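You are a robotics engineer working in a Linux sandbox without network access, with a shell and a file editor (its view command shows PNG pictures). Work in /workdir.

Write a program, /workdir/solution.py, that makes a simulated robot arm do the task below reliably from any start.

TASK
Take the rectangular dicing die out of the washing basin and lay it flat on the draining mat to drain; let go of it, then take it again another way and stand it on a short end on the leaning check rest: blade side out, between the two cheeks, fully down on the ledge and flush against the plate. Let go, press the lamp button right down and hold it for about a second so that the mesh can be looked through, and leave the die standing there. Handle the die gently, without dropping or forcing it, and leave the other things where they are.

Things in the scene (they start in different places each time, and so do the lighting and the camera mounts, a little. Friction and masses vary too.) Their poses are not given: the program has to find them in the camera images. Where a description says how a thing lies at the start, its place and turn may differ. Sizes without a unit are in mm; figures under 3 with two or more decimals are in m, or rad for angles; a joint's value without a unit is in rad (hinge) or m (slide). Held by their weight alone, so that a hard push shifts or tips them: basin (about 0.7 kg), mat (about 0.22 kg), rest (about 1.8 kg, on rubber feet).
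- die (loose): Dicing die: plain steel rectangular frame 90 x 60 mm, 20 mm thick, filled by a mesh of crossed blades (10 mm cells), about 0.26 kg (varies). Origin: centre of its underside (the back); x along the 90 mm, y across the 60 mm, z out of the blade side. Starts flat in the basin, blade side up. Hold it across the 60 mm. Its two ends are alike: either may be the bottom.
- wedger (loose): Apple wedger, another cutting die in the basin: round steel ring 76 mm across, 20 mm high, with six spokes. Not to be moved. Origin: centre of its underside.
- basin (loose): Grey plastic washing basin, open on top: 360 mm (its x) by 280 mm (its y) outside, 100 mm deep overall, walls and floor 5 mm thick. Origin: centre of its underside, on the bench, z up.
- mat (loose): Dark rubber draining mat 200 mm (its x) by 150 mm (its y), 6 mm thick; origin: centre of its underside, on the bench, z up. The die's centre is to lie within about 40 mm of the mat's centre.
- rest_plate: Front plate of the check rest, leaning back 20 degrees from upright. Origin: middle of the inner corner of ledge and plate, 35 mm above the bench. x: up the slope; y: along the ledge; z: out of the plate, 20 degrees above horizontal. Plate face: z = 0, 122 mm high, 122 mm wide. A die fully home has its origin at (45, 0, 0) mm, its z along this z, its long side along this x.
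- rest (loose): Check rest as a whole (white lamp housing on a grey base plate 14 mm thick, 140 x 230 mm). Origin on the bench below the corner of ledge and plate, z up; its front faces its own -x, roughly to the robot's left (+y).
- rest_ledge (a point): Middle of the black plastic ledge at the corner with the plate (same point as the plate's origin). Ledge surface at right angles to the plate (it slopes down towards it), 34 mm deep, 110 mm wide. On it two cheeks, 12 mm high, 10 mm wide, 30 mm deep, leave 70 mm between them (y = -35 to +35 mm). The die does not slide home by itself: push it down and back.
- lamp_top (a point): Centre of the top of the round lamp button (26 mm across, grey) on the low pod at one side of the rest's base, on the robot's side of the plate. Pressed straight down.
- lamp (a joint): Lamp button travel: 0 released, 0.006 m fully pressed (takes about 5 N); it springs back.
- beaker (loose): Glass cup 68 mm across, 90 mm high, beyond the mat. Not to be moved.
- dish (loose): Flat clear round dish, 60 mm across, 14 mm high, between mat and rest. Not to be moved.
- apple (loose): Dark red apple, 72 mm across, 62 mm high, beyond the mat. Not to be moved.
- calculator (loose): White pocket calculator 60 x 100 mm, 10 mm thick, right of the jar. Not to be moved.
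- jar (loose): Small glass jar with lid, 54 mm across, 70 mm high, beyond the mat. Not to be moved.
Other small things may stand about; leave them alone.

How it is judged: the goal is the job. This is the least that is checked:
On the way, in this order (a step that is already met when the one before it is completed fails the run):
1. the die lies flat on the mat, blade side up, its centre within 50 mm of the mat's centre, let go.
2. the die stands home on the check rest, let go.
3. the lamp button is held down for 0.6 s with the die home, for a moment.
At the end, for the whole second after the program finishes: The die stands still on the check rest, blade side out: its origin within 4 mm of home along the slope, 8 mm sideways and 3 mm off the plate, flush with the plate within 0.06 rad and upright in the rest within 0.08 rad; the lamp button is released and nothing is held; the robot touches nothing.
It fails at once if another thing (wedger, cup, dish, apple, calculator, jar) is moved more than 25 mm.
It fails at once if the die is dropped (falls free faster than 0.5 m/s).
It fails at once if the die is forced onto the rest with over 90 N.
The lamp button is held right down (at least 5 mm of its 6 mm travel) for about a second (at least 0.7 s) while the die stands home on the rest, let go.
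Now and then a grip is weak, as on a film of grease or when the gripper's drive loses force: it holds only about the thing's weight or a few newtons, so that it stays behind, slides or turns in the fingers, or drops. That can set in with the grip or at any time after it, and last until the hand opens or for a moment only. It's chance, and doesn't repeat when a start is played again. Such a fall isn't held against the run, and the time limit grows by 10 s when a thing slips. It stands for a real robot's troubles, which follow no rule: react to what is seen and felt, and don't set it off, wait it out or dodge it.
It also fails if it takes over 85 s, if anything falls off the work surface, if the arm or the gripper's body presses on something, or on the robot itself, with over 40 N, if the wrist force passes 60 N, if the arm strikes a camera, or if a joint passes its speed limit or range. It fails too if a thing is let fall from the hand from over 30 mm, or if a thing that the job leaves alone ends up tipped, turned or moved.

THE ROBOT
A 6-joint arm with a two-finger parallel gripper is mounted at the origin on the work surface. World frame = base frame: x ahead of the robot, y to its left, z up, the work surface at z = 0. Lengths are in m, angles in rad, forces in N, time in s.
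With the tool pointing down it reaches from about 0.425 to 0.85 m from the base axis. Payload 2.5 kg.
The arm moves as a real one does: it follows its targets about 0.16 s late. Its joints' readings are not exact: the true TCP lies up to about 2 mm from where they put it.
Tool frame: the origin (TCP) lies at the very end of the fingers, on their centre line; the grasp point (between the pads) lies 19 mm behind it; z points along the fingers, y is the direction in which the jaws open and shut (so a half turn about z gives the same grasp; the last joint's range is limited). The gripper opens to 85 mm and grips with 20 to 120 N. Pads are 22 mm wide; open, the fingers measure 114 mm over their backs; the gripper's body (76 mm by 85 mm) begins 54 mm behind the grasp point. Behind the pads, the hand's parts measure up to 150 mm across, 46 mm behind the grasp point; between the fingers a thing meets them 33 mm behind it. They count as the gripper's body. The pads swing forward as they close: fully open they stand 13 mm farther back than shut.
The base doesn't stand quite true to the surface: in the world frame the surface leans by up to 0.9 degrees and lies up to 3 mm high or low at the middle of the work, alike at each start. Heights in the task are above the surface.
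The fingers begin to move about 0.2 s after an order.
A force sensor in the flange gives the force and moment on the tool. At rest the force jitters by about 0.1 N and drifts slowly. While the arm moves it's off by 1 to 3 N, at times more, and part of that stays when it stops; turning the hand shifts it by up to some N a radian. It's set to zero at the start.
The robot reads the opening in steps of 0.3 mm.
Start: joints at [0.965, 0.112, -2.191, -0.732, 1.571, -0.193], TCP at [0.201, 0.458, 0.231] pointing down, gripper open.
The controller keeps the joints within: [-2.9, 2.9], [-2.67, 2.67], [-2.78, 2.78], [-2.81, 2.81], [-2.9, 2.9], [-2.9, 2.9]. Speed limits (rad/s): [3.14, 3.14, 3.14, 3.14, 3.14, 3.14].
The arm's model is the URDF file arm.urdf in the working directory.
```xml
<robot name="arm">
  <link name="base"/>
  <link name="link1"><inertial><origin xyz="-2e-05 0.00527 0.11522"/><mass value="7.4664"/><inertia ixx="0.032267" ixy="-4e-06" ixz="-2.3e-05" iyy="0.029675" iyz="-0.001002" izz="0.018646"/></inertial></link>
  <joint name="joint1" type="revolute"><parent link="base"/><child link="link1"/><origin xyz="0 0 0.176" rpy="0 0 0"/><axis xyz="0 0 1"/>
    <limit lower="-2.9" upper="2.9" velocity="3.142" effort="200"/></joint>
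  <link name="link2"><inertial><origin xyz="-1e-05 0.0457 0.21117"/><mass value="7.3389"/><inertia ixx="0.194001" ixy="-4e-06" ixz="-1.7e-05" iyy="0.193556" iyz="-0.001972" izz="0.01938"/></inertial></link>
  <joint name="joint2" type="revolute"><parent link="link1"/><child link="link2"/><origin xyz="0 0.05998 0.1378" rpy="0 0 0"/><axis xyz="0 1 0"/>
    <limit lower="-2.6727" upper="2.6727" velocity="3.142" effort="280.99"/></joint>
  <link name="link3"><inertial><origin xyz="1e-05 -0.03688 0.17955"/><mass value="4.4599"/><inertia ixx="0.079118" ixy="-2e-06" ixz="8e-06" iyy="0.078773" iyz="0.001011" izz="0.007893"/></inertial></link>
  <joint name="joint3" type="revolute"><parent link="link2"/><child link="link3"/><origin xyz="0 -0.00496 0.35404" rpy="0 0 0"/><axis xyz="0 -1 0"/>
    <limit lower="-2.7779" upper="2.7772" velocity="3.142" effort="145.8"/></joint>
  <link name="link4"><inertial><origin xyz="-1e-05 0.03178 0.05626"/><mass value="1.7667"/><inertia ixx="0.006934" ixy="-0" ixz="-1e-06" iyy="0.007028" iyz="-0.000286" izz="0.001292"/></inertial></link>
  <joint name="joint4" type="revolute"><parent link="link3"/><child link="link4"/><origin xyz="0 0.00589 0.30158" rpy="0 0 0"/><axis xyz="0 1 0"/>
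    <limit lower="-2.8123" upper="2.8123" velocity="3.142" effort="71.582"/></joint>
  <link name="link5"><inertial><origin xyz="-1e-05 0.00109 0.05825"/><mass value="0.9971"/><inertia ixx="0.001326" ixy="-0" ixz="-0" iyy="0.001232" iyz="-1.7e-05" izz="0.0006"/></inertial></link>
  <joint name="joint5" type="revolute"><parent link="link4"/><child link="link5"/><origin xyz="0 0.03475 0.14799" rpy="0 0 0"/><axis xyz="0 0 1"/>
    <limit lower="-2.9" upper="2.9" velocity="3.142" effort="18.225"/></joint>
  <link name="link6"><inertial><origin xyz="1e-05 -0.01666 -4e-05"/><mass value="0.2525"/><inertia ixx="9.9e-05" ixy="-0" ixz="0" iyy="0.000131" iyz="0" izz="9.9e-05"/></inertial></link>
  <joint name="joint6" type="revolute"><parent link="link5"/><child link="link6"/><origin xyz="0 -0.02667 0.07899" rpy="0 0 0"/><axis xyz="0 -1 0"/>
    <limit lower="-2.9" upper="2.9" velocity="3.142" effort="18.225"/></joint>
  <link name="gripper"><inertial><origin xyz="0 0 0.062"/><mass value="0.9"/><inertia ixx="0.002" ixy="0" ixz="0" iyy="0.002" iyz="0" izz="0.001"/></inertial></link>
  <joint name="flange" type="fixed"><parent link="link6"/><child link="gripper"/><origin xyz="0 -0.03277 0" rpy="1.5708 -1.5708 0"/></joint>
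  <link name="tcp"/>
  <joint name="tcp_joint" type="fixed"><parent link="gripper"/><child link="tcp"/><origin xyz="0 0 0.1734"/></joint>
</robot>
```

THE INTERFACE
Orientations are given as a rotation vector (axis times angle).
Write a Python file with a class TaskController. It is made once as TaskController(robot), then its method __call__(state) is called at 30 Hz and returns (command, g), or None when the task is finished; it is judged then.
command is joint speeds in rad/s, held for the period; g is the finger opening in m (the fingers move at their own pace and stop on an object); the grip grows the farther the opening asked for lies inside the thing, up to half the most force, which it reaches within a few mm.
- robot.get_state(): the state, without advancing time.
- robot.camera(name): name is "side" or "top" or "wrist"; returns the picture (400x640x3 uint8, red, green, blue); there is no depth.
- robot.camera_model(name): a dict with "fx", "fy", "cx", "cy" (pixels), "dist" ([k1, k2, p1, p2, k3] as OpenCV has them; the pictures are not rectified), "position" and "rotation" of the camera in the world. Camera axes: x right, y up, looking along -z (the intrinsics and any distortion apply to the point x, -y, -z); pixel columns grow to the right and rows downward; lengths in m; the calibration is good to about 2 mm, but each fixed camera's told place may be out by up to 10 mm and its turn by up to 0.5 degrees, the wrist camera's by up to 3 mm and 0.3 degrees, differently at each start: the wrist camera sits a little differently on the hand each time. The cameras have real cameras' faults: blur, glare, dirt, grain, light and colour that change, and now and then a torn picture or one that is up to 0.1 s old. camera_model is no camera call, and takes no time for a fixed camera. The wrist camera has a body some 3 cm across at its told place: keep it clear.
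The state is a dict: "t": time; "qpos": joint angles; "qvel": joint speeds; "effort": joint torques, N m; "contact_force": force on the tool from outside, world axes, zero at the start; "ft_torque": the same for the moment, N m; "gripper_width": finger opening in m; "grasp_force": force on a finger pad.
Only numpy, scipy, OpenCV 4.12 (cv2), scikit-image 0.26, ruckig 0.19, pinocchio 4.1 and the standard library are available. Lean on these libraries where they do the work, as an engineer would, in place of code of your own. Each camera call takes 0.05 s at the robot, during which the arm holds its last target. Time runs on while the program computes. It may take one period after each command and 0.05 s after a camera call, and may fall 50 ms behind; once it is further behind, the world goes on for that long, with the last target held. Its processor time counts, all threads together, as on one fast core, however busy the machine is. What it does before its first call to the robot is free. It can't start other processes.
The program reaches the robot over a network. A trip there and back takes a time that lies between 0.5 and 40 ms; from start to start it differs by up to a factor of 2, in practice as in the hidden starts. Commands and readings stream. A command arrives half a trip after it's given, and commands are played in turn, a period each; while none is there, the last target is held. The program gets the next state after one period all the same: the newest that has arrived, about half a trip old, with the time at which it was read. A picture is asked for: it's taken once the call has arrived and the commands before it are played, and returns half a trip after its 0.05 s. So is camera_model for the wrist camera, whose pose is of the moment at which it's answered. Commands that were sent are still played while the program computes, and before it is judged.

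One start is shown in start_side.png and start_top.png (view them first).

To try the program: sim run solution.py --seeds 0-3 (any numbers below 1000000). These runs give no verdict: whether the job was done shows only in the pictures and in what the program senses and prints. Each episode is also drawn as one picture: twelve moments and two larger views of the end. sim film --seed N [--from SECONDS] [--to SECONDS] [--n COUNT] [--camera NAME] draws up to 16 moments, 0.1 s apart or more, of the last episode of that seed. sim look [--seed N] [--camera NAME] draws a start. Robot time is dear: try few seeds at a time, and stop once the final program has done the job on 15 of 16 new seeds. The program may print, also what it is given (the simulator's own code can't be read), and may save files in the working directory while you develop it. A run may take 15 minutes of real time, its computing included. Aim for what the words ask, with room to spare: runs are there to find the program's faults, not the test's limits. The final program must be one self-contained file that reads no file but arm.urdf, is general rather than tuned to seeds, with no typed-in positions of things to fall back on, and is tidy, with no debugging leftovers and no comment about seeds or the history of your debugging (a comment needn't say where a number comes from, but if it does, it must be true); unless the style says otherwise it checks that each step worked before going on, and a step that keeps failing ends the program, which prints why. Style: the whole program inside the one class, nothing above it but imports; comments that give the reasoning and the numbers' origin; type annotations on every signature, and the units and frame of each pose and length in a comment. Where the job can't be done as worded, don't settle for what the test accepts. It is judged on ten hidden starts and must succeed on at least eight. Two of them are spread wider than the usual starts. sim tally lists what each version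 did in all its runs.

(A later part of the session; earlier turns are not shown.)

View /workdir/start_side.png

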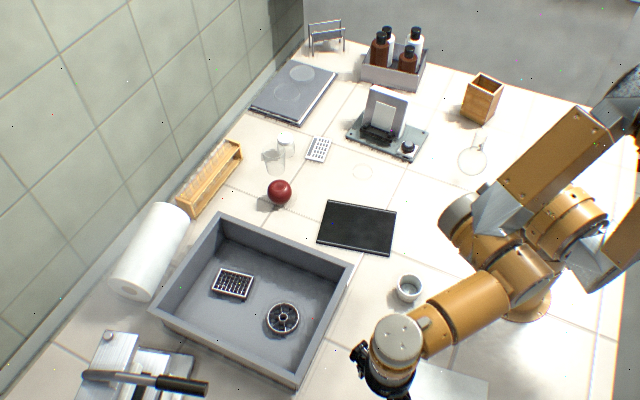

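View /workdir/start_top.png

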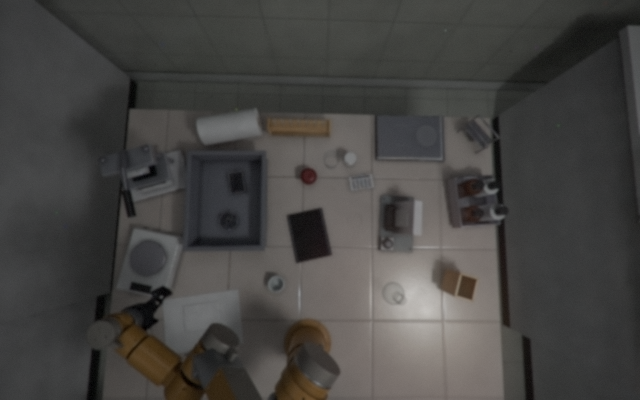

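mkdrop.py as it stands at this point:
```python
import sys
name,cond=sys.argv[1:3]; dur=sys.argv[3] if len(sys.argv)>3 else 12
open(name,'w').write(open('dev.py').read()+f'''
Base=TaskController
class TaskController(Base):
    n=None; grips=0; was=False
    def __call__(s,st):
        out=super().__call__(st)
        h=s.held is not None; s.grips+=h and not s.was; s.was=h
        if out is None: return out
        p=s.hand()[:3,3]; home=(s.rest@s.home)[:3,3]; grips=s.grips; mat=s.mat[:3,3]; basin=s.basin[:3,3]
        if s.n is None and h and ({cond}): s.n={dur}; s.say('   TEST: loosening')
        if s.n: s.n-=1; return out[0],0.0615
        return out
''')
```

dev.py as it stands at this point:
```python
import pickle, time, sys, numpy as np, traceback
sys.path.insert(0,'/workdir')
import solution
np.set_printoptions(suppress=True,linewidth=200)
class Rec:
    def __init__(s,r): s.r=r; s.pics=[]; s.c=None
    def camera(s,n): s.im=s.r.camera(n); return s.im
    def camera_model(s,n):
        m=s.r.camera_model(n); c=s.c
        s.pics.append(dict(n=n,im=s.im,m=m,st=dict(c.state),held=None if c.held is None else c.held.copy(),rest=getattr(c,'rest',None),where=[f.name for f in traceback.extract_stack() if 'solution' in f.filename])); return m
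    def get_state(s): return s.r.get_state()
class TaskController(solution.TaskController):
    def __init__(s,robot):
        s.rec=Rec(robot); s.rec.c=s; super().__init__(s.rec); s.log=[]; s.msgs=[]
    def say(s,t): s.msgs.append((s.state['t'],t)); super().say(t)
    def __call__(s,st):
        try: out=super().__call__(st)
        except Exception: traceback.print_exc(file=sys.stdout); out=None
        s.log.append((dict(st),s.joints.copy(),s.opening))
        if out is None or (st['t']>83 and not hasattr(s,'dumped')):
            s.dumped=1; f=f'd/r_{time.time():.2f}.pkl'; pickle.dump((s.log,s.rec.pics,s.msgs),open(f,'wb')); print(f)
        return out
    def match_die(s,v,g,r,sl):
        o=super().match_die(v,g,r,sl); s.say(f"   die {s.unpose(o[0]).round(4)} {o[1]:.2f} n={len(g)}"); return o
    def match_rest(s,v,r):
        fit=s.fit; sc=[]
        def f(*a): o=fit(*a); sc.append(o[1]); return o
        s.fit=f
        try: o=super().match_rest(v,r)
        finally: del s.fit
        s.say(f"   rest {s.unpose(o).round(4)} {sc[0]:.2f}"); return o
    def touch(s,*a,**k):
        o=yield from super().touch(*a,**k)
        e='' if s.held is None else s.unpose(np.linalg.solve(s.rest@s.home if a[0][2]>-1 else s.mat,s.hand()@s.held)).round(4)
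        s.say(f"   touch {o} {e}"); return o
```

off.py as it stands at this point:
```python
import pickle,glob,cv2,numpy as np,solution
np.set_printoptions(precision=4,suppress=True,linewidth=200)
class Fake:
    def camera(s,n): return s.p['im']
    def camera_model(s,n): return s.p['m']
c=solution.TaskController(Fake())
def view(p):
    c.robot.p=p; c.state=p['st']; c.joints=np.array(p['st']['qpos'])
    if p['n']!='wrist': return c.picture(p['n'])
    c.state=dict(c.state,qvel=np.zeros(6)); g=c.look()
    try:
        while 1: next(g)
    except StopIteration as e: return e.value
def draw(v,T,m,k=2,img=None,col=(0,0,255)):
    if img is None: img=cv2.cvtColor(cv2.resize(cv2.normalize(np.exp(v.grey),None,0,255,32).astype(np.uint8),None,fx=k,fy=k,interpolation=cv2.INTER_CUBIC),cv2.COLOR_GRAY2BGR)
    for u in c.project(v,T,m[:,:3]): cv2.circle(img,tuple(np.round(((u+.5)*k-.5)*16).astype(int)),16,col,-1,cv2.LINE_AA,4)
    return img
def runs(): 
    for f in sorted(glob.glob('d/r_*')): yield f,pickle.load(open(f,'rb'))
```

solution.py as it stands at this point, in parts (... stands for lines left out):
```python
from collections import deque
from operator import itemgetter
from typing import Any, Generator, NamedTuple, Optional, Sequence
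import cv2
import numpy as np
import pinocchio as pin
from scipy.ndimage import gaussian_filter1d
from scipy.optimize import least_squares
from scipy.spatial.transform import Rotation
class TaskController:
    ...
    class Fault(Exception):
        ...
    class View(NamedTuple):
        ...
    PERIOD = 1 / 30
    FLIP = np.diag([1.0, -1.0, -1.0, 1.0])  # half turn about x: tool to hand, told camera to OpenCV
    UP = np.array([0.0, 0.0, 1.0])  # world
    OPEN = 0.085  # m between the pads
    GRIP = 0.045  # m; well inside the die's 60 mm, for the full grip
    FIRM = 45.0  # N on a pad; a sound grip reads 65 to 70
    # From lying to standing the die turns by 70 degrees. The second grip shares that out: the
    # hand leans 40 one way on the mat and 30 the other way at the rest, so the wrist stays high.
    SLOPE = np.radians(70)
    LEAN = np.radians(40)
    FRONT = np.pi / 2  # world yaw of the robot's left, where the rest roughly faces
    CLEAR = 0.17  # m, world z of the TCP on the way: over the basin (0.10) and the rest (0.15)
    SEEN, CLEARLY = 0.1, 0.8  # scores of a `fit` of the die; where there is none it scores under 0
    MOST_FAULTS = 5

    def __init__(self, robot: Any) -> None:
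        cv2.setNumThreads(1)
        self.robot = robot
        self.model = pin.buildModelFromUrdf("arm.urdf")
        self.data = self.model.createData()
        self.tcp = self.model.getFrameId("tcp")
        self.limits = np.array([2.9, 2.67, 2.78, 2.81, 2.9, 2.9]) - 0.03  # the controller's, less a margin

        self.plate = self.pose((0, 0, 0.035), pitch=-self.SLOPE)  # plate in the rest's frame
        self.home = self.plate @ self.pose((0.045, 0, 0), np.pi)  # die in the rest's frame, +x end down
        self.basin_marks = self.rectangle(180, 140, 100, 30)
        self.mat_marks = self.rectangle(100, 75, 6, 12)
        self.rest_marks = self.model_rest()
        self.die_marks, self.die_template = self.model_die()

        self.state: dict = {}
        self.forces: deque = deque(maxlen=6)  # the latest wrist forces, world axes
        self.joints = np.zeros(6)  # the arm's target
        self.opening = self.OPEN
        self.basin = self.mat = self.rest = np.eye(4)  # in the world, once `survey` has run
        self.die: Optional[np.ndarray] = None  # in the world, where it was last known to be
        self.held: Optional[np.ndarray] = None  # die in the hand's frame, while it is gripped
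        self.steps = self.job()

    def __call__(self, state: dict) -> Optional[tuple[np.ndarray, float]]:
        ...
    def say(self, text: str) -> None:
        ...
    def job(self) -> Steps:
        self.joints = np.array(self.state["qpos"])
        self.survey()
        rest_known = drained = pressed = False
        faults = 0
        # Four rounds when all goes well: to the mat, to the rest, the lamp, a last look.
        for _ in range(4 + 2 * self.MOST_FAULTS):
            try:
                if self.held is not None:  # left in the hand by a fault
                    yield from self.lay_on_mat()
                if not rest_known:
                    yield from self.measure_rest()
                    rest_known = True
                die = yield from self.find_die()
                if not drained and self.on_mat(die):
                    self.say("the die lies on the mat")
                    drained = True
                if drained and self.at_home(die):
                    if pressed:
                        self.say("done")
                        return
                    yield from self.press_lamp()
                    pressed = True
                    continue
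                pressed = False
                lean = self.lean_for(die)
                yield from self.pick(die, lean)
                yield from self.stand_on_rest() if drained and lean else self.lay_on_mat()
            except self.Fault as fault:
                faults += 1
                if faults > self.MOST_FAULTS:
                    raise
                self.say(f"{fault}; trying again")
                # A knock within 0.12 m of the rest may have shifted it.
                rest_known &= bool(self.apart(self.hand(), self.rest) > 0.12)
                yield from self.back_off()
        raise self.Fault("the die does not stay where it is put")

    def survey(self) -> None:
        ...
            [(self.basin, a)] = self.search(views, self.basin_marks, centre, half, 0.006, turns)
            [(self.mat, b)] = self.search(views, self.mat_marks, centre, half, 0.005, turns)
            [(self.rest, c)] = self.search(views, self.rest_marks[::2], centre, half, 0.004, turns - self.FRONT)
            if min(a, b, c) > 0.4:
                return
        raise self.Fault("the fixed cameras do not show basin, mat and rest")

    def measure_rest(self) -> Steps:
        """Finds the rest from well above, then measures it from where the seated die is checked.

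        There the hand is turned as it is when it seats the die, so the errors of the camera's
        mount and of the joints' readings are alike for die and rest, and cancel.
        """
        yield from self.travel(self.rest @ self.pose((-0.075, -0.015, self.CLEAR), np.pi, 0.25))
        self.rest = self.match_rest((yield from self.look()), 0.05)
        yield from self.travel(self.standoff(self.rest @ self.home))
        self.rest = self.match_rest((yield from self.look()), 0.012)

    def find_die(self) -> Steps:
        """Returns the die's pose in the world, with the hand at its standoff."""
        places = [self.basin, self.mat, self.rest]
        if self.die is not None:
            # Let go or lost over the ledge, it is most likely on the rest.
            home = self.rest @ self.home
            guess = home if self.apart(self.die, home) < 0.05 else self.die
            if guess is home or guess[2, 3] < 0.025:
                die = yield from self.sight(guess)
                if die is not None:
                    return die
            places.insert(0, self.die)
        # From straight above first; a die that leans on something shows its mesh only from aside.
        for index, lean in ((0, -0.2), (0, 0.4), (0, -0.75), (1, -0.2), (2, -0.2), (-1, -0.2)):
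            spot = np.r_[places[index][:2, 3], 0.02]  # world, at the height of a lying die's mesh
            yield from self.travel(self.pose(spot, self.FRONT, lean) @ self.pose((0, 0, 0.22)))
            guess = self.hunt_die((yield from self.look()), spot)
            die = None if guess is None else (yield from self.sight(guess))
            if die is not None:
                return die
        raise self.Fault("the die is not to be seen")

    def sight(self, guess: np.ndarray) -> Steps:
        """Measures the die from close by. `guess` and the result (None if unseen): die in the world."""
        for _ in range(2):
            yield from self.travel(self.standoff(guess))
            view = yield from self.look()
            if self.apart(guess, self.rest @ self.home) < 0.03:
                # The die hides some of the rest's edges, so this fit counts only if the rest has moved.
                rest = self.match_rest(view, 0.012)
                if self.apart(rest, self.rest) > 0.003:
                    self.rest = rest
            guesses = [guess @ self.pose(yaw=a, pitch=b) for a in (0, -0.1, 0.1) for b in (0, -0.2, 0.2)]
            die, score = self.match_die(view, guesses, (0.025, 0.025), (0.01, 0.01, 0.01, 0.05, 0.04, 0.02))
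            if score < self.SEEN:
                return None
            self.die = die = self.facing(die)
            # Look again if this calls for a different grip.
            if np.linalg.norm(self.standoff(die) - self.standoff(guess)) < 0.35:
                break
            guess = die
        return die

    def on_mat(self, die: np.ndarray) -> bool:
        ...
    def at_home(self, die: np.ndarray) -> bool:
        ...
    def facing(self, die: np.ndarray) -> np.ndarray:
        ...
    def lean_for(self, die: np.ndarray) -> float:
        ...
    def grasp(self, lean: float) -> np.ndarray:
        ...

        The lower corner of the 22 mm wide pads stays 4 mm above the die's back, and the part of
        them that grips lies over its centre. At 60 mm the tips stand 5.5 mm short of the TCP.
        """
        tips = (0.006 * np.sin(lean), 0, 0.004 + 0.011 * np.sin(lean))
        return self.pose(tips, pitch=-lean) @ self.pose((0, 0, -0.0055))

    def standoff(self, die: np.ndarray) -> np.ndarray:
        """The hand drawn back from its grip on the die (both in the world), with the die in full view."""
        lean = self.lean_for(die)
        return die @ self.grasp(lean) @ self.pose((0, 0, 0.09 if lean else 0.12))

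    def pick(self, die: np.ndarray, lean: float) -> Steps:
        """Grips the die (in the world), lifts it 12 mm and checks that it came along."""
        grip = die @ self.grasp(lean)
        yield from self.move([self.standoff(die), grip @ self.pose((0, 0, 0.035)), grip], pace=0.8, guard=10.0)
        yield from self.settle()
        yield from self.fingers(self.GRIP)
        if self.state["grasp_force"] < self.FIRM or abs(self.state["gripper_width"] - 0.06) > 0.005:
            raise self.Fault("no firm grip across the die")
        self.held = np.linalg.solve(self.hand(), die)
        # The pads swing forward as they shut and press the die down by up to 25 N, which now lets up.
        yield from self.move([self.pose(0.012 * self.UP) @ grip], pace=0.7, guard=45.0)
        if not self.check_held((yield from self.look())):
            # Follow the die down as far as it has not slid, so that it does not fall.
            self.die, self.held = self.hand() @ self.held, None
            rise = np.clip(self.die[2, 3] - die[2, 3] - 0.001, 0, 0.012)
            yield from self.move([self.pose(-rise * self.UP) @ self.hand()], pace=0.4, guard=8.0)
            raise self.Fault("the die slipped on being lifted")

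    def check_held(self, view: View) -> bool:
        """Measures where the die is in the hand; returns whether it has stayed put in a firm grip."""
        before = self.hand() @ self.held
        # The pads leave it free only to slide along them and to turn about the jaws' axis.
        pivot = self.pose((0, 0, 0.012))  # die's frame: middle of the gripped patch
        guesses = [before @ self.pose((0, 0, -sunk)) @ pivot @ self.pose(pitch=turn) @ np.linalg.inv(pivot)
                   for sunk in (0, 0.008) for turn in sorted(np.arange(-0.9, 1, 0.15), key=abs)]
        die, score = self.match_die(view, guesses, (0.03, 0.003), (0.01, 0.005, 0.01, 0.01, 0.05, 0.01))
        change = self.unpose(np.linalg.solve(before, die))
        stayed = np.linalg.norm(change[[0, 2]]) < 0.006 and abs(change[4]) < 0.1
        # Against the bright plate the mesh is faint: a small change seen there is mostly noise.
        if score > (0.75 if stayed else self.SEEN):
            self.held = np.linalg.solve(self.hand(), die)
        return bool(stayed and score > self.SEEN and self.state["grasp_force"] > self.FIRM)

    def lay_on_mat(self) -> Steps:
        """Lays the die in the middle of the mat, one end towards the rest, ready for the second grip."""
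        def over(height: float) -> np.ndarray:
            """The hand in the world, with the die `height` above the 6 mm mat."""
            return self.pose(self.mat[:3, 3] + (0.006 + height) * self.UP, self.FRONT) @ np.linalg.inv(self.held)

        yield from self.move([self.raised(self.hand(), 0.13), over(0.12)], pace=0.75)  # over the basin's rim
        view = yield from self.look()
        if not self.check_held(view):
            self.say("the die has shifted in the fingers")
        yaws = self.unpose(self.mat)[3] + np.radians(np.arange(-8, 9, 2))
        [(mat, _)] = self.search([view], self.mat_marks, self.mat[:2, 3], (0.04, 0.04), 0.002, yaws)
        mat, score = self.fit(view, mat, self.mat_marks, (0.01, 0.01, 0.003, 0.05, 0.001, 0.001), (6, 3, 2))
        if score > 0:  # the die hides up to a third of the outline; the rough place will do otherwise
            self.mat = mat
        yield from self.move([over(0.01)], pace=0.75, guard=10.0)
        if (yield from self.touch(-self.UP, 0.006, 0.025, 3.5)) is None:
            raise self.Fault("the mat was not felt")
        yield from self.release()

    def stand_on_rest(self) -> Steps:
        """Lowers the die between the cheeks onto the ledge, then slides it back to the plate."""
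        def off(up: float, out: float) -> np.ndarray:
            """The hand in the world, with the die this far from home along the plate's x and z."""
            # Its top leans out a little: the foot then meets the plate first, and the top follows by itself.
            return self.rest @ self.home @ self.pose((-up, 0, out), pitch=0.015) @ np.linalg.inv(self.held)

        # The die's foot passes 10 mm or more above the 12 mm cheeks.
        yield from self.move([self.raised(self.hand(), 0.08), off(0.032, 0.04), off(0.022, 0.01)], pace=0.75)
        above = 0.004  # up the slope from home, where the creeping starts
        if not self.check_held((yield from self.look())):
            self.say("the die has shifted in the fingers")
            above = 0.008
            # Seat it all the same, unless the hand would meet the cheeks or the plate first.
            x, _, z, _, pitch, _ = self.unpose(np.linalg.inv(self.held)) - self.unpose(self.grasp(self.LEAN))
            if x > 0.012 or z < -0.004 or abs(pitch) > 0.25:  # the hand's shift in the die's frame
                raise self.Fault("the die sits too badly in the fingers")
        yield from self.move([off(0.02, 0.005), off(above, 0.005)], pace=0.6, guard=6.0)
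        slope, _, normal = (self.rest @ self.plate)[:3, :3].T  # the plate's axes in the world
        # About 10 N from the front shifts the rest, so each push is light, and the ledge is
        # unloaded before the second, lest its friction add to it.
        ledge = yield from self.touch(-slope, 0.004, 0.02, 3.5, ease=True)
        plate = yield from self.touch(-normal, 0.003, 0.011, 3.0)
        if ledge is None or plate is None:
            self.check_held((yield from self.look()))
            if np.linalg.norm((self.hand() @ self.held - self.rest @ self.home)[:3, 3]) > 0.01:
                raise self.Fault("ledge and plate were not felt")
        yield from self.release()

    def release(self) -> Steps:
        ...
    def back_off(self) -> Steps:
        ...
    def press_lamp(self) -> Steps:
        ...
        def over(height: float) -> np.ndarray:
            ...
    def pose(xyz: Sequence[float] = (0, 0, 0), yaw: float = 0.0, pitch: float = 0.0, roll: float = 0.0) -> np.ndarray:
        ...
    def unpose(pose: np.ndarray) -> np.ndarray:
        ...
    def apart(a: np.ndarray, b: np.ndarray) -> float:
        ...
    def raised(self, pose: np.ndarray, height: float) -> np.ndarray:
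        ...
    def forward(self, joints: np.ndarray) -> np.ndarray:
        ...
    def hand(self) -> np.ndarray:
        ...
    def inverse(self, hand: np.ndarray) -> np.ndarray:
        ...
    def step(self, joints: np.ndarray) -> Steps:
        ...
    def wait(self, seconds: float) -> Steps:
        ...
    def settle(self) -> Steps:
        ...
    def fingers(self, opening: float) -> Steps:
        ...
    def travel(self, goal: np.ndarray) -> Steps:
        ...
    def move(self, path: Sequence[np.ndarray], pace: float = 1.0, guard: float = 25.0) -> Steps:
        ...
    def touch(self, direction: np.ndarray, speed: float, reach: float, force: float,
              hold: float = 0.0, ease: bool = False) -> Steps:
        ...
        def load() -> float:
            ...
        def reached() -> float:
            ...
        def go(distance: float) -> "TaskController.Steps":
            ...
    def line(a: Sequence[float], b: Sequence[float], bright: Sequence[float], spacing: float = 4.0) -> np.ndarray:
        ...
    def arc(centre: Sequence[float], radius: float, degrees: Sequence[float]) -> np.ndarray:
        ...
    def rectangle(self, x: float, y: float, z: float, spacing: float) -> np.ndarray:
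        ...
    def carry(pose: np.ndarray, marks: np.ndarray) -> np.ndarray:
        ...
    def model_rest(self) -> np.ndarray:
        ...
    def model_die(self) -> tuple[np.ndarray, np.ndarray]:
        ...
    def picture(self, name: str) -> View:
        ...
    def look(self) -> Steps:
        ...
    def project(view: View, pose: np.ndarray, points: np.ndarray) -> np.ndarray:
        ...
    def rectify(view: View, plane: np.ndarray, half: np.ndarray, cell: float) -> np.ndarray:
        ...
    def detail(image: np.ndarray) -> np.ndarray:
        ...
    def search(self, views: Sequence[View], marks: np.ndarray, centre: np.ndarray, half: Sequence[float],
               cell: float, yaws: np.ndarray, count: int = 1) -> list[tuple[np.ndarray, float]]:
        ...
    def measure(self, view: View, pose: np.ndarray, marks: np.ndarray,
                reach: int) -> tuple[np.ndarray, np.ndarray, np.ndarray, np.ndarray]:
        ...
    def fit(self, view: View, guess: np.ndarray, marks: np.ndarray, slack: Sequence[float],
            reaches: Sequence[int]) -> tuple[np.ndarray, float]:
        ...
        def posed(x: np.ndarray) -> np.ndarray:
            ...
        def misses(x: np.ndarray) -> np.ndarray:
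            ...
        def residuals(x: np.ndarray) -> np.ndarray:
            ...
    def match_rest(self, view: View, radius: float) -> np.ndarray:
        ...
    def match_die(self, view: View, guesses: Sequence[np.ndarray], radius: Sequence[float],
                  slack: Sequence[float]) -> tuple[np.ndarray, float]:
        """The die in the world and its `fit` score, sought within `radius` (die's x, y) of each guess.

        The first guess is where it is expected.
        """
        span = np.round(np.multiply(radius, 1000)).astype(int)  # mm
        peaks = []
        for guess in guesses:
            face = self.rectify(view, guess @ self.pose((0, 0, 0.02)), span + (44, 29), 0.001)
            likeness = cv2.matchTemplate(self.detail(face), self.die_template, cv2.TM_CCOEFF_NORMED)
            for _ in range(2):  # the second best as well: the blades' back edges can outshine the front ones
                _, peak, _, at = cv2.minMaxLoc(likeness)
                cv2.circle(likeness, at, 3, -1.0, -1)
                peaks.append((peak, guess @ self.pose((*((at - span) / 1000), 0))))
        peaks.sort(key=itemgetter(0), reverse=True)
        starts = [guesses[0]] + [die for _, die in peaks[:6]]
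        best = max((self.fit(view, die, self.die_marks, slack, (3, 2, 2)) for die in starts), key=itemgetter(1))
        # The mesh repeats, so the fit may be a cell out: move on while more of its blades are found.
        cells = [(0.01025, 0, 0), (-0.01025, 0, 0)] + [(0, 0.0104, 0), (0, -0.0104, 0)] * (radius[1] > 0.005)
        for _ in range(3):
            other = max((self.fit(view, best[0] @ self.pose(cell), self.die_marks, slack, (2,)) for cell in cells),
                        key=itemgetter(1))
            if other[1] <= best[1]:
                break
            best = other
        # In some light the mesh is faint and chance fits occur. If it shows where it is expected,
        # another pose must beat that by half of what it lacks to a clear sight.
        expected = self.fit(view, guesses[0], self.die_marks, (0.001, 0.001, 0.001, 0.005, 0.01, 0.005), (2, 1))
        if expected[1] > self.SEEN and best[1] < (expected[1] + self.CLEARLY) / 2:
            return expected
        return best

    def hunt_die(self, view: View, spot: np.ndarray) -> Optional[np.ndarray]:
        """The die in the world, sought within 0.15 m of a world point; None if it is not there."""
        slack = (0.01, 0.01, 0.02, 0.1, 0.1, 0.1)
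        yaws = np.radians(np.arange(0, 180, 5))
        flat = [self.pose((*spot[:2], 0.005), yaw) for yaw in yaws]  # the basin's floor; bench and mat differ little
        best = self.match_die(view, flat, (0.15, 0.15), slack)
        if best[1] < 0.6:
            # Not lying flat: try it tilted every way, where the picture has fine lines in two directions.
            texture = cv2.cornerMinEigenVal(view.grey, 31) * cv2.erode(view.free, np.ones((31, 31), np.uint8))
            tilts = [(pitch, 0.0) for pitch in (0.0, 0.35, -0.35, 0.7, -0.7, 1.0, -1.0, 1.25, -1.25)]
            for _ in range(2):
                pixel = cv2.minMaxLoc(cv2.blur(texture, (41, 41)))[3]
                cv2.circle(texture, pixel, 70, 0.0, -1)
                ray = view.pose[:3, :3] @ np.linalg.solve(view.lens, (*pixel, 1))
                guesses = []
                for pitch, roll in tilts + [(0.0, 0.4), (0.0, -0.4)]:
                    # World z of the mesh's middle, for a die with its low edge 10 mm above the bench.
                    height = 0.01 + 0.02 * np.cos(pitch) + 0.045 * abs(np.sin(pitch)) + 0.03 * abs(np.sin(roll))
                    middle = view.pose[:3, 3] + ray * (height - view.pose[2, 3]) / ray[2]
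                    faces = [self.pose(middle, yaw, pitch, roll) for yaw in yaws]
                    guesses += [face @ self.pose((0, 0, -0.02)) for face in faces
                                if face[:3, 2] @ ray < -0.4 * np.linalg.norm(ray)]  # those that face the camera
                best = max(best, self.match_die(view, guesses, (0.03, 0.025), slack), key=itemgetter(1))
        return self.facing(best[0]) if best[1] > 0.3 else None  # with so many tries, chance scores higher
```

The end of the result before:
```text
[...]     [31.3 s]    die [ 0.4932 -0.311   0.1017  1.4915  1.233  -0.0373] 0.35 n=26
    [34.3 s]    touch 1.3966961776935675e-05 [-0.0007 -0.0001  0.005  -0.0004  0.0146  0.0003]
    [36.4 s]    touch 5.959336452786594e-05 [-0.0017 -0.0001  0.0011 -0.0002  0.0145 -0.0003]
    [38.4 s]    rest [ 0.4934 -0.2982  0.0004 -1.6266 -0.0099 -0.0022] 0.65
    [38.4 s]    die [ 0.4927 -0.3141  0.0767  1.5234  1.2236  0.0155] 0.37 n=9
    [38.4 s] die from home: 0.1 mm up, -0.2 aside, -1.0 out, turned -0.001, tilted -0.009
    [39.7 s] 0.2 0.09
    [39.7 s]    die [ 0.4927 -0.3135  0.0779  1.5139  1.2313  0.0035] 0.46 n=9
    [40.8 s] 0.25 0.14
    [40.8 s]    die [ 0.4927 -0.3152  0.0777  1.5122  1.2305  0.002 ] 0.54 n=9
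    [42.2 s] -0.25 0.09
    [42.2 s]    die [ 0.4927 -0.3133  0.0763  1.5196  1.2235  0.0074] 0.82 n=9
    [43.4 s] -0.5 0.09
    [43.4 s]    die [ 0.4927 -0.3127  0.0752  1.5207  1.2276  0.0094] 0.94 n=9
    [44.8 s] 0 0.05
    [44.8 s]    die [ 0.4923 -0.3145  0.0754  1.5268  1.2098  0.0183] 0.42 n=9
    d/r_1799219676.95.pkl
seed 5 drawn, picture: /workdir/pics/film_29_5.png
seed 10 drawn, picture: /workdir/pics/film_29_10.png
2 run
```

```bash
cd /workdir; python3 - <<'E'
s=open('solution.py').read()
def rep(a,b):
    global s
    assert s.count(a)==1,(s.count(a),a)
    s=s.replace(a,b)
def between(a,b,new):
    global s
    i=s.index(a); j=s.index(b,i); s=s[:i]+new+s[j:]
between("        # In some light the mesh is faint and chance","        return best\n\n    def hunt","")
rep('''of each guess.

        The first guess is where it is expected.
        """''','of each guess."""')
rep("    SEEN, CLEARLY = 0.1, 0.8  # scores of a `fit` of the die; where there is none it scores under 0\n","    SEEN, CLEARLY = 0.3, 0.75  # scores of a `fit` of the die; where there is none it scores under 0\n")
rep("best[1] > 0.3 else None  # with so many tries, chance scores higher","best[1] > self.SEEN else None")
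rep("- 0.03  # the controller's","- 0.01  # the controller's")
between("    def measure_rest","    def find_die",'''    def measure_rest(self) -> Steps:
        """Finds the rest from well above, then measures it from where the seated die is checked.

        The errors of the camera's mount and of the joints' readings are then alike for die and
        rest, and cancel.
        """
        for higher, radius in ((0.04, 0.05), (0.0, 0.012)):
            yield from self.travel(self.pose(higher * self.UP) @ self.standoff(self.rest @ self.home))
            self.rest = self.match_rest((yield from self.look()), radius)

''')
between("    def standoff","    def lay_on_mat",'''    def standoff(self, die: np.ndarray) -> np.ndarray:
        """The hand drawn back from its grip on the die (both in the world), with the die in full view."""
        lean = self.lean_for(die)
        if self.unpose(die)[4] > 0.9:
            # Seen square on, a standing die's blades drown in their own reflections; from above they stand out.
            lean += 0.45
        hand = die @ self.grasp(lean) @ self.pose((0, 0, 0.09 if lean else 0.12))
        # A look needn't be square to the die: keep joint 6 within about 2.7 rad.
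        x, y, z, yaw, pitch, roll = self.unpose(hand)
        return self.pose((x, y, z), min(yaw, np.arctan2(y, x) + 2.55), pitch, roll)

    def pick(self, die: np.ndarray, lean: float) -> Steps:
        """Grips the die (in the world), lifts it 12 mm and checks that it came along."""
        grip = die @ self.grasp(lean)
        yield from self.move([grip @ self.pose((0, 0, 0.09 if lean else 0.12))])
        yield from self.move([grip @ self.pose((0, 0, 0.03)), grip], pace=0.8, guard=10.0)
        yield from self.settle()
        yield from self.fingers(self.GRIP)
        if self.state["grasp_force"] < self.FIRM or abs(self.state["gripper_width"] - 0.06) > 0.005:
            raise self.Fault("no firm grip across the die")
        self.held = np.linalg.solve(self.hand(), die)
        # The pads swing forward as they shut and press the die down by up to 25 N, which now lets up.
        yield from self.move([self.pose(0.012 * self.UP) @ grip], pace=0.7, guard=45.0)
        stayed = self.check_held((yield from self.look()))
        if stayed is False or self.state["grasp_force"] < self.FIRM:
            # Lower the die by as much as it has risen, so that it does not fall when let go.
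            self.die, self.held = self.hand() @ self.held, None
            rise = np.clip(self.die[2, 3] - die[2, 3] - 0.001, 0, 0.012)
            yield from self.move([self.pose(-rise * self.UP) @ self.hand()], pace=0.4, guard=8.0)
            raise self.Fault("the die slipped on being lifted")

    def check_held(self, view: View) -> Optional[bool]:
        """Measures where the die is in the hand; returns whether it has stayed put, None if that is unclear."""
        before = self.hand() @ self.held
        # The pads leave it free only to slide along them and to turn about the jaws' axis.
        pivot = self.pose((0, 0, 0.012))  # die's frame: middle of the gripped patch
        guesses = [before @ self.pose((0, 0, -sunk)) @ pivot @ self.pose(pitch=turn) @ np.linalg.inv(pivot)
                   for sunk in (0, 0.008) for turn in sorted(np.arange(-0.9, 1, 0.15), key=abs)]
        die, score = self.match_die(view, guesses, (0.03, 0.003), (0.01, 0.005, 0.01, 0.01, 0.05, 0.01))
        upright = self.unpose(before)[4] > 0.9
        if score > (self.CLEARLY if upright else self.SEEN):
            self.held = np.linalg.solve(self.hand(), die)
            change = self.unpose(np.linalg.solve(before, die))
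            return bool(np.linalg.norm(change[[0, 2]]) < 0.006 and abs(change[4]) < 0.1)
        # An upright die's mesh may be too faint to trust a search. Just ask whether the blades show
        # where they were better than they do half a cell further on.
        there, *beside = (self.fit(view, before @ self.pose((x, 0, 0)), self.die_marks, (0.001,) * 6, (2, 1))[1]
                          for x in (0, -0.005, 0.005))
        return True if there > max(beside) + 0.15 else None

''')
rep("""        if not self.check_held(view):
            self.say("the die has shifted in the fingers")""","""        if self.check_held(view) is False:
            self.say("the die has shifted in the fingers; allowing for it")""")
between("        above = 0.004","        slope, _, normal",'''        if not self.check_held((yield from self.look())):
            raise self.Fault("the die has shifted in the fingers")  # it is gripped afresh on the mat
        yield from self.move([off(0.02, 0.005), off(0.0065, 0.005)], pace=0.6, guard=6.0)
''')
rep("self.touch(-slope, 0.004, 0.02,","self.touch(-slope, 0.004, 0.018,")
rep("""            if np.linalg.norm(self.standoff(die) - self.standoff(guess)) < 0.35:""","""            if np.linalg.norm(self.standoff(die) - self.standoff(guess)) < 0.35:""")
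open('solution.py','w').write(s)
E
sed -i 's/s.say(f"   rest {s.unpose(o).round(4)} {sc\[0\]:.2f}")/s.say(f"   rest {s.unpose(o).round(4)} {max(sc):.2f}")/' dev.py
cat > t10.py <<'E'
from off import *
for f,(log,pics,msgs) in runs():
    for p in [p for p in pics if p['n']=='wrist' and 'stand_on_rest' in p['where']][:1]:
        v=view(p); out=[]
        for x,z,a in ((0,0,0),(.004,0,0),(.007,0,0),(-.007,0,0),(.016,0,0),(0,.006,0),(0,0,.15),(0,0,-.15),(.005,-.005,.3)):
            c.held=p['held']@c.pose((x,0,z),pitch=a); out.append(c.check_held(v))
        print(f[-9:],out)
import itertools
q0=np.array([-.6,.8,-2.2,-1.5,1.3,-2.2])
for x,y,yaw in itertools.product((.38,.43,.64),(-.27,-.42,-.47),(-38,10,20,28)):
    c.rest=c.pose((x,y,0),np.radians(yaw-90)); r=[]
    for T in (c.standoff(c.rest@c.home),c.rest@c.home@c.grasp(c.LEAN),c.rest@c.pose((-.022,-.106,.04),np.pi/2)):
        c.joints=q0.copy()
        try: r.append(c.inverse(T).round(2)[[2,3,5]].tolist())
        except c.Fault: r.append('X')
    if 'X' in r or yaw==20: print(x,y,yaw,r)
E
python3 t10.py
```

```text
51.46.pkl [True, None, None, None, None, True, None, None, None]
80.50.pkl [True, None, None, None, None, True, None, None, None]
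80.66.pkl [True, None, None, None, None, True, None, True, None]
83.55.pkl [True, None, None, None, None, True, None, True, None]
Traceback (most recent call last):
  File "/workdir/t10.py", line 4, in <module>
    v=view(p); out=[]
  File "/workdir/off.py", line 12, in view
    while 1: next(g)
             ~~~~^^^
  File "/workdir/solution.py", line 605, in look
    yield from self.settle()
  File "/workdir/solution.py", line 426, in settle
    yield from self.wait(0.3)
  File "/workdir/solution.py", line 422, in wait
    yield from self.step(self.joints)
  File "/workdir/solution.py", line 418, in step
    raise self.Fault("the die slipped out of the fingers")
solution.TaskController.Fault: the die slipped out of the fingers
```

```bash
cd /workdir; sed -i 's/^    c.robot.p=p;/    c.held=None; c.robot.p=p;/' off.py; python3 t10.py; wc -l solution.py
```

```text
51.46.pkl [True, None, None, None, None, True, None, None, None]
80.50.pkl [True, None, None, None, None, True, None, None, None]
80.66.pkl [True, None, None, None, None, True, None, True, None]
83.55.pkl [True, None, None, None, None, True, None, True, None]
03.89.pkl [None, None, None, None, None, None, None, None, None]
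56.96.pkl [True, None, True, None, None, None, None, True, None]
58.31.pkl [True, None, None, None, None, True, None, True, None]
61.07.pkl [True, None, None, None, None, True, None, None, None]
63.40.pkl [True, None, None, None, None, True, None, None, None]
99.84.pkl [True, None, None, None, None, True, None, False, None]
49.18.pkl [True, None, None, None, None, True, None, True, None]
16.09.pkl [None, None, None, None, None, None, None, None, None]
76.95.pkl [True, None, True, None, None, None, None, True, None]
85.68.pkl [True, None, True, None, None, True, None, True, None]
0.38 -0.27 -38 [[-2.4, -1.08, -1.68], [-2.38, -1.46, -1.48], 'X']
0.38 -0.27 20 [[-2.47, -1.24, -2.72], [-2.48, -2.64, -2.69], [-2.67, -1.91, -1.4]]
0.38 -0.42 20 [[-2.14, -1.08, -2.71], 'X', [-2.27, -1.45, -1.55]]
0.38 -0.42 28 [[-2.14, -1.08, -2.71], 'X', [-2.22, -1.41, -1.69]]
0.38 -0.47 20 [[-2.0, -1.01, -2.7], 'X', [-2.12, -1.33, -1.58]]
0.38 -0.47 28 [[-2.0, -1.01, -2.7], 'X', [-2.07, -1.29, -1.72]]
0.43 -0.27 20 [[-2.33, -1.17, -2.65], [-2.37, -2.4, -2.61], [-2.55, -1.74, -1.3]]
0.43 -0.42 20 [[-2.01, -1.02, -2.7], [-2.1, -2.15, -2.83], [-2.17, -1.37, -1.46]]
0.43 -0.42 28 [[-2.01, -1.02, -2.7], 'X', [-2.12, -1.33, -1.61]]
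0.43 -0.47 20 [[-1.88, -0.95, -2.69], [-1.98, -2.04, -2.89], [-2.02, -1.26, -1.5]]
0.43 -0.47 28 [[-1.88, -0.95, -2.69], 'X', [-1.97, -1.22, -1.64]]
0.64 -0.27 20 [[-1.63, -0.81, -2.44], [-1.74, -1.64, -2.42], [-1.94, -1.2, -1.0]]
0.64 -0.42 20 [[-1.32, -0.66, -2.61], [-1.47, -1.53, -2.61], [-1.61, -0.98, -1.17]]
0.64 -0.47 20 [[-1.18, -0.59, -2.66], [-1.34, -1.47, -2.66], [-1.46, -0.89, -1.22]]
790 solution.py
```

```bash
cd /workdir; grep -c "    def " solution.py; grep "    def " solution.py | sort | uniq -d; python3 mkdrop.py dropC.py "grips==2 and np.linalg.norm(p-home)<0.035" 20; python3 mkdrop.py dropD.py "grips==2 and p[1]-home[1]<0.19" 20;  python3 mkdrop.py dropE.py "grips==1 and p[2]>0.11 and p[1]<basin[1]-0.03" 20; (sim run dropC.py --seeds 10 > c.txt & sim run dropD.py --seeds 11 > dd.txt & sim run dropE.py --seeds 12 > e.txt; wait); cat c.txt dd.txt e.txt
```

```text
61
        def over(height: float) -> np.ndarray:
seed 10: ran (62.83 s, 2.19 s of it while the program computed)
  peaks (forces smoothed over 0.04 s; joint_speed as a share of its limit): {'wrist_N': 21.21, 'joint_speed': 0.68}
  printed:
    [ 3.5 s]    rest [ 0.5846 -0.3446 -0.0003 -1.8246 -0.0066 -0.0003] 0.91
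    [ 4.6 s]    rest [ 0.5842 -0.3436 -0.0013 -1.8239 -0.0041 -0.0025] 0.88
    [ 7.2 s]    die [ 0.6343  0.2621  0.0001  0.3796 -0.0003 -0.012 ] 1.00 n=36
    [ 9.1 s]    die [ 0.6335  0.2635 -0.0001  0.3811  0.0041 -0.0091] 1.00 n=9
    [12.1 s]    die [ 0.6323  0.2644  0.0111  0.381   0.0077 -0.0065] 0.81 n=26
    [14.8 s]    die [ 0.4656 -0.0596  0.1273  1.5682 -0.002   0.0022] 0.87 n=26
    [17.7 s]    touch 0.00018241355879558552 [ 0.     -0.0001  0.0087  1.6517  0.0007 -0.0011]
    [20.5 s]    die [ 0.4624 -0.0668  0.0015  1.5755  0.0092  0.0065] 1.00 n=9
    [20.5 s] the die lies on the mat
    [23.4 s]    die [ 0.4612 -0.0663  0.0138  1.5812  0.0302  0.0073] 0.84 n=26
    [25.8 s]    TEST: loosening
    [26.6 s]    die [ 0.5815 -0.3575  0.0761  1.3216  0.9115  0.0038] 0.18 n=26
    [26.6 s] the die has shifted in the fingers; trying again
    [29.8 s]    die [ 0.4628 -0.0482  0.1105  1.5684  0.0046 -0.0018] 0.82 n=26
    [29.8 s] the die has shifted in the fingers; allowing for it
    [32.8 s]    touch 0.00015112778497602952 [-0.0001  0.0003  0.0074  1.6478 -0.0013  0.0003]
    [36.0 s]    rest [ 0.5848 -0.3441 -0.0004 -1.8253 -0.0055 -0.0004] 0.89
    [37.0 s]    rest [ 0.5843 -0.3437 -0.0009 -1.8254 -0.006  -0.0022] 0.88
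    [39.1 s]    die [ 0.464  -0.067   0.0013  1.5702  0.01    0.0043] 1.00 n=9
    [42.0 s]    die [ 0.4622 -0.0663  0.0134  1.5755  0.0276  0.008 ] 0.87 n=26
    [45.0 s]    die [ 0.5821 -0.3567  0.0982  1.3305  1.0943 -0.0035] 0.22 n=26
    [48.0 s]    touch -9.90113021476051e-07 [-0.003  -0.0002  0.0049 -0.0008  0.015   0.0003]
    [50.1 s]    touch 9.650566042300295e-05 [-0.0041 -0.0002  0.001  -0.0004  0.0146 -0.0006]
    [52.7 s]    rest [ 0.5846 -0.3438  0.0004 -1.8237 -0.0054  0.0056] 0.60
    [52.7 s]    die [ 0.5808 -0.3599  0.0752  1.3306  1.2278  0.0144] 0.97 n=9
    [52.7 s] die from home: -0.6 mm up, -0.5 aside, -1.9 out, turned 0.003, tilted 0.000
    [58.3 s]    touch 0.005413485467951673 
    [58.3 s] lamp held down, 5.4 mm of travel felt
    [61.3 s]    rest [ 0.5845 -0.3436  0.0001 -1.8238 -0.0048  0.0049] 0.61
    [61.3 s]    die [ 0.5807 -0.3596  0.075   1.331   1.2241  0.0138] 0.96 n=9
    [61.3 s] die from home: -0.9 mm up, -0.3 aside, -1.8 out, turned 0.003, tilted -0.004
    [61.3 s] done
    d/r_1799220080.76.pkl
seed 10 drawn, picture: /workdir/pics/film_31_10.png
1 run
seed 11: ran (66.84 s, 2.38 s of it while the program computed)
  peaks (forces smoothed over 0.04 s; joint_speed as a share of its limit): {'wrist_N': 18.81, 'joint_speed': 0.69}
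  printed:
    [ 3.3 s]    rest [ 0.5075 -0.3248  0.0005 -1.3718 -0.0025  0.0006] 0.51
    [ 4.3 s]    rest [ 0.5072 -0.3241  0.     -1.3722  0.0004 -0.    ] 0.38
    [ 6.8 s]    die [ 0.3557  0.2598 -0.0003  2.5757  0.0039  0.0207] 1.00 n=36
    [ 8.5 s]    die [ 0.357   0.2636  0.0013  2.5782  0.0062 -0.0001] 1.00 n=9
    [11.4 s]    die [ 0.3567  0.2651  0.0137  2.5787 -0.0041 -0.0013] 0.62 n=26
    [14.1 s]    die [ 0.4447 -0.0698  0.1258  1.5718  0.0039  0.0018] 0.84 n=26
    [17.2 s]    touch 0.00021793626062660554 [ 0.0004 -0.0004  0.008   1.6602  0.0016 -0.0022]
    [20.0 s]    die [ 0.458  -0.0716  0.0012  1.5652  0.0104 -0.0044] 1.00 n=9
    [20.0 s] the die lies on the mat
    [22.9 s]    die [ 0.4595 -0.0709  0.0146  1.5619  0.0347 -0.0037] 0.73 n=26
    [24.2 s]    TEST: loosening
    [25.2 s] the die slipped out of the fingers; trying again
    [27.9 s]    rest [ 0.5078 -0.3253  0.0002 -1.376  -0.0076  0.0003] 0.63
    [28.9 s]    rest [ 0.5073 -0.325   0.     -1.3769 -0.0082 -0.0026] 0.48
    [29.8 s]    rest [ 0.5072 -0.3251  0.0003 -1.3766 -0.0087 -0.0035] 0.45
    [29.8 s]    die [ 0.5109 -0.3373  0.0792  1.7697  1.2275  0.0049] -0.38 n=9
    [31.2 s]    die [ 0.496  -0.2356  0.0034  1.7923  0.1716  0.0099] 1.00 n=36
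    [33.0 s]    die [ 0.4969 -0.2355  0.006   1.7982  0.1876  0.0007] 1.00 n=9
    [36.0 s]    die [ 0.4977 -0.2346  0.0187  1.8032  0.1853  0.0041] 0.72 n=26
    [38.1 s]    die [ 0.4573 -0.0733  0.1239  1.57   -0.0014 -0.0005] 0.71 n=26
    [40.9 s]    touch 8.742220318663785e-05 [-0.0002  0.0003  0.0092  1.6619  0.0001 -0.0009]
    [43.7 s]    die [ 0.4575 -0.0704  0.0012  1.5665  0.0111 -0.0021] 1.00 n=9
    [46.6 s]    die [ 0.459  -0.0697  0.0144  1.5633  0.0348 -0.0025] 0.76 n=26
    [49.5 s]    die [ 0.5108 -0.3373  0.1016  1.7636  1.2148 -0.0272] 0.71 n=26
    [52.4 s]    touch 4.519506725998669e-05 [-0.0032  0.      0.0047 -0.      0.0154  0.0006]
    [54.2 s]    touch 0.0001548739648892833 [-0.0041  0.      0.0017  0.0002  0.0151 -0.    ]
    [56.8 s]    rest [ 0.5072 -0.3237  0.0002 -1.3554 -0.0404  0.0069] 0.36
    [56.8 s]    die [ 0.5112 -0.3408  0.0759  1.7756  1.2271  0.0087] 1.00 n=9
    [56.8 s] die from home: -0.9 mm up, -0.6 aside, -2.0 out, turned 0.001, tilted -0.003
    [62.4 s]    touch 0.006036873364962531 
    [62.4 s] lamp held down, 6.0 mm of travel felt
    [65.3 s]    rest [ 0.5072 -0.3233  0.0004 -1.3524 -0.0442  0.0086] 0.28
    [65.3 s]    die [ 0.5112 -0.3406  0.0757  1.7774  1.2281  0.0089] 0.98 n=9
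    [65.3 s] die from home: -1.2 mm up, -0.6 aside, -1.8 out, turned 0.002, tilted -0.002
    [65.3 s] done
    d/r_1799220104.47.pkl
seed 11 drawn, picture: /workdir/pics/film_30_11.png
1 run
seed 12: ran (66.78 s, 2.16 s of it while the program computed)
  peaks (forces smoothed over 0.04 s; joint_speed as a share of its limit): {'wrist_N': 20.47, 'joint_speed': 0.57}
  printed:
    [ 3.3 s]    rest [ 0.5967 -0.3209  0.0021 -1.5647 -0.0107 -0.0056] 0.62
    [ 4.4 s]    rest [ 0.5964 -0.3201  0.0019 -1.5634 -0.0117 -0.007 ] 0.54
    [ 7.0 s]    die [0.6193 0.3148 0.0033 2.5095 0.0069 0.0029] 1.00 n=36
    [ 8.9 s]    die [0.6191 0.3148 0.0032 2.511  0.0019 0.0048] 1.00 n=9
    [11.9 s]    die [0.6183 0.3148 0.0141 2.5102 0.0065 0.01  ] 0.75 n=26
    [13.2 s]    TEST: loosening
    [14.2 s] the die slipped out of the fingers; trying again
    [16.5 s]    die [0.5964 0.0392 0.0022 2.1705 0.0573 0.0504] 1.00 n=36
    [18.4 s]    die [0.5974 0.0396 0.0027 2.1731 0.0613 0.0482] 1.00 n=9
    [21.4 s]    die [0.5969 0.04   0.0146 2.1782 0.0596 0.0499] 0.87 n=26
    [23.7 s]    die [ 0.5254 -0.0594  0.1267  1.5712 -0.0049 -0.0006] 0.87 n=26
    [26.8 s]    touch 0.0001186621185726433 [ 0.0005 -0.0004  0.0079  1.6652  0.0006 -0.0019]
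    [29.6 s]    die [ 0.5253 -0.0695  0.0054  1.5739  0.0139  0.0003] 1.00 n=9
    [29.6 s] the die lies on the mat
    [32.5 s]    die [ 0.5259 -0.0689  0.0188  1.5758  0.038   0.0018] 0.73 n=26
    [35.3 s]    die [ 0.5974 -0.3337  0.1022  1.5996  1.1931  0.0239] 0.49 n=26
    [38.7 s]    touch 8.29326179126958e-06 [-0.0013 -0.0001  0.0048 -0.0004  0.0151  0.0004]
    [40.2 s]    touch 0.0001622274017916035 [-0.0023 -0.0001  0.0027 -0.0001  0.0145 -0.0003]
    [42.8 s]    rest [ 0.5968 -0.3156  0.001  -1.5579 -0.0209  0.0042] 0.44
    [42.8 s]    die [ 0.5976 -0.3397  0.0866  1.5886  1.2151  0.0028] 0.70 n=9
    [42.8 s] die from home: 10.9 mm up, -0.9 aside, -7.2 out, turned 0.006, tilted -0.028
    [46.2 s]    die [ 0.5978 -0.3332  0.0766  1.5863  1.1137  0.0015] 0.43 n=26
    [47.7 s]    die [ 0.5976 -0.3202  0.0979  1.5803  1.3044  0.0029] 0.51 n=26
    [49.8 s]    touch -1.5605817046773253e-05 [-0.0124 -0.001   0.0034 -0.0065  0.024   0.001 ]
    [54.0 s]    touch 0.008074253934892986 [-0.0119 -0.     -0.0054  0.0004  0.0145 -0.0004]
    [56.6 s]    rest [ 0.5969 -0.3154  0.0016 -1.5578 -0.0076 -0.0057] 0.50
    [56.6 s]    die [ 0.5981 -0.336   0.0787  1.594   1.2347  0.0111] 0.71 n=9
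    [56.6 s] die from home: 2.2 mm up, -1.4 aside, -6.2 out, turned 0.007, tilted -0.008
    [62.3 s]    touch 0.006183516644822834 
    [62.3 s] lamp held down, 6.2 mm of travel felt
    [65.3 s]    rest [ 0.5968 -0.3161  0.0011 -1.563  -0.0251 -0.0077] 0.65
    [65.3 s]    die [ 0.5979 -0.3361  0.0772  1.6     1.2232  0.0207] 0.74 n=9
    [65.3 s] die from home: 0.9 mm up, -1.2 aside, -6.9 out, turned 0.009, tilted -0.019
    [65.3 s] done
    d/r_1799220101.28.pkl
seed 12 drawn, picture: /workdir/pics/film_32_12.png
1 run
```

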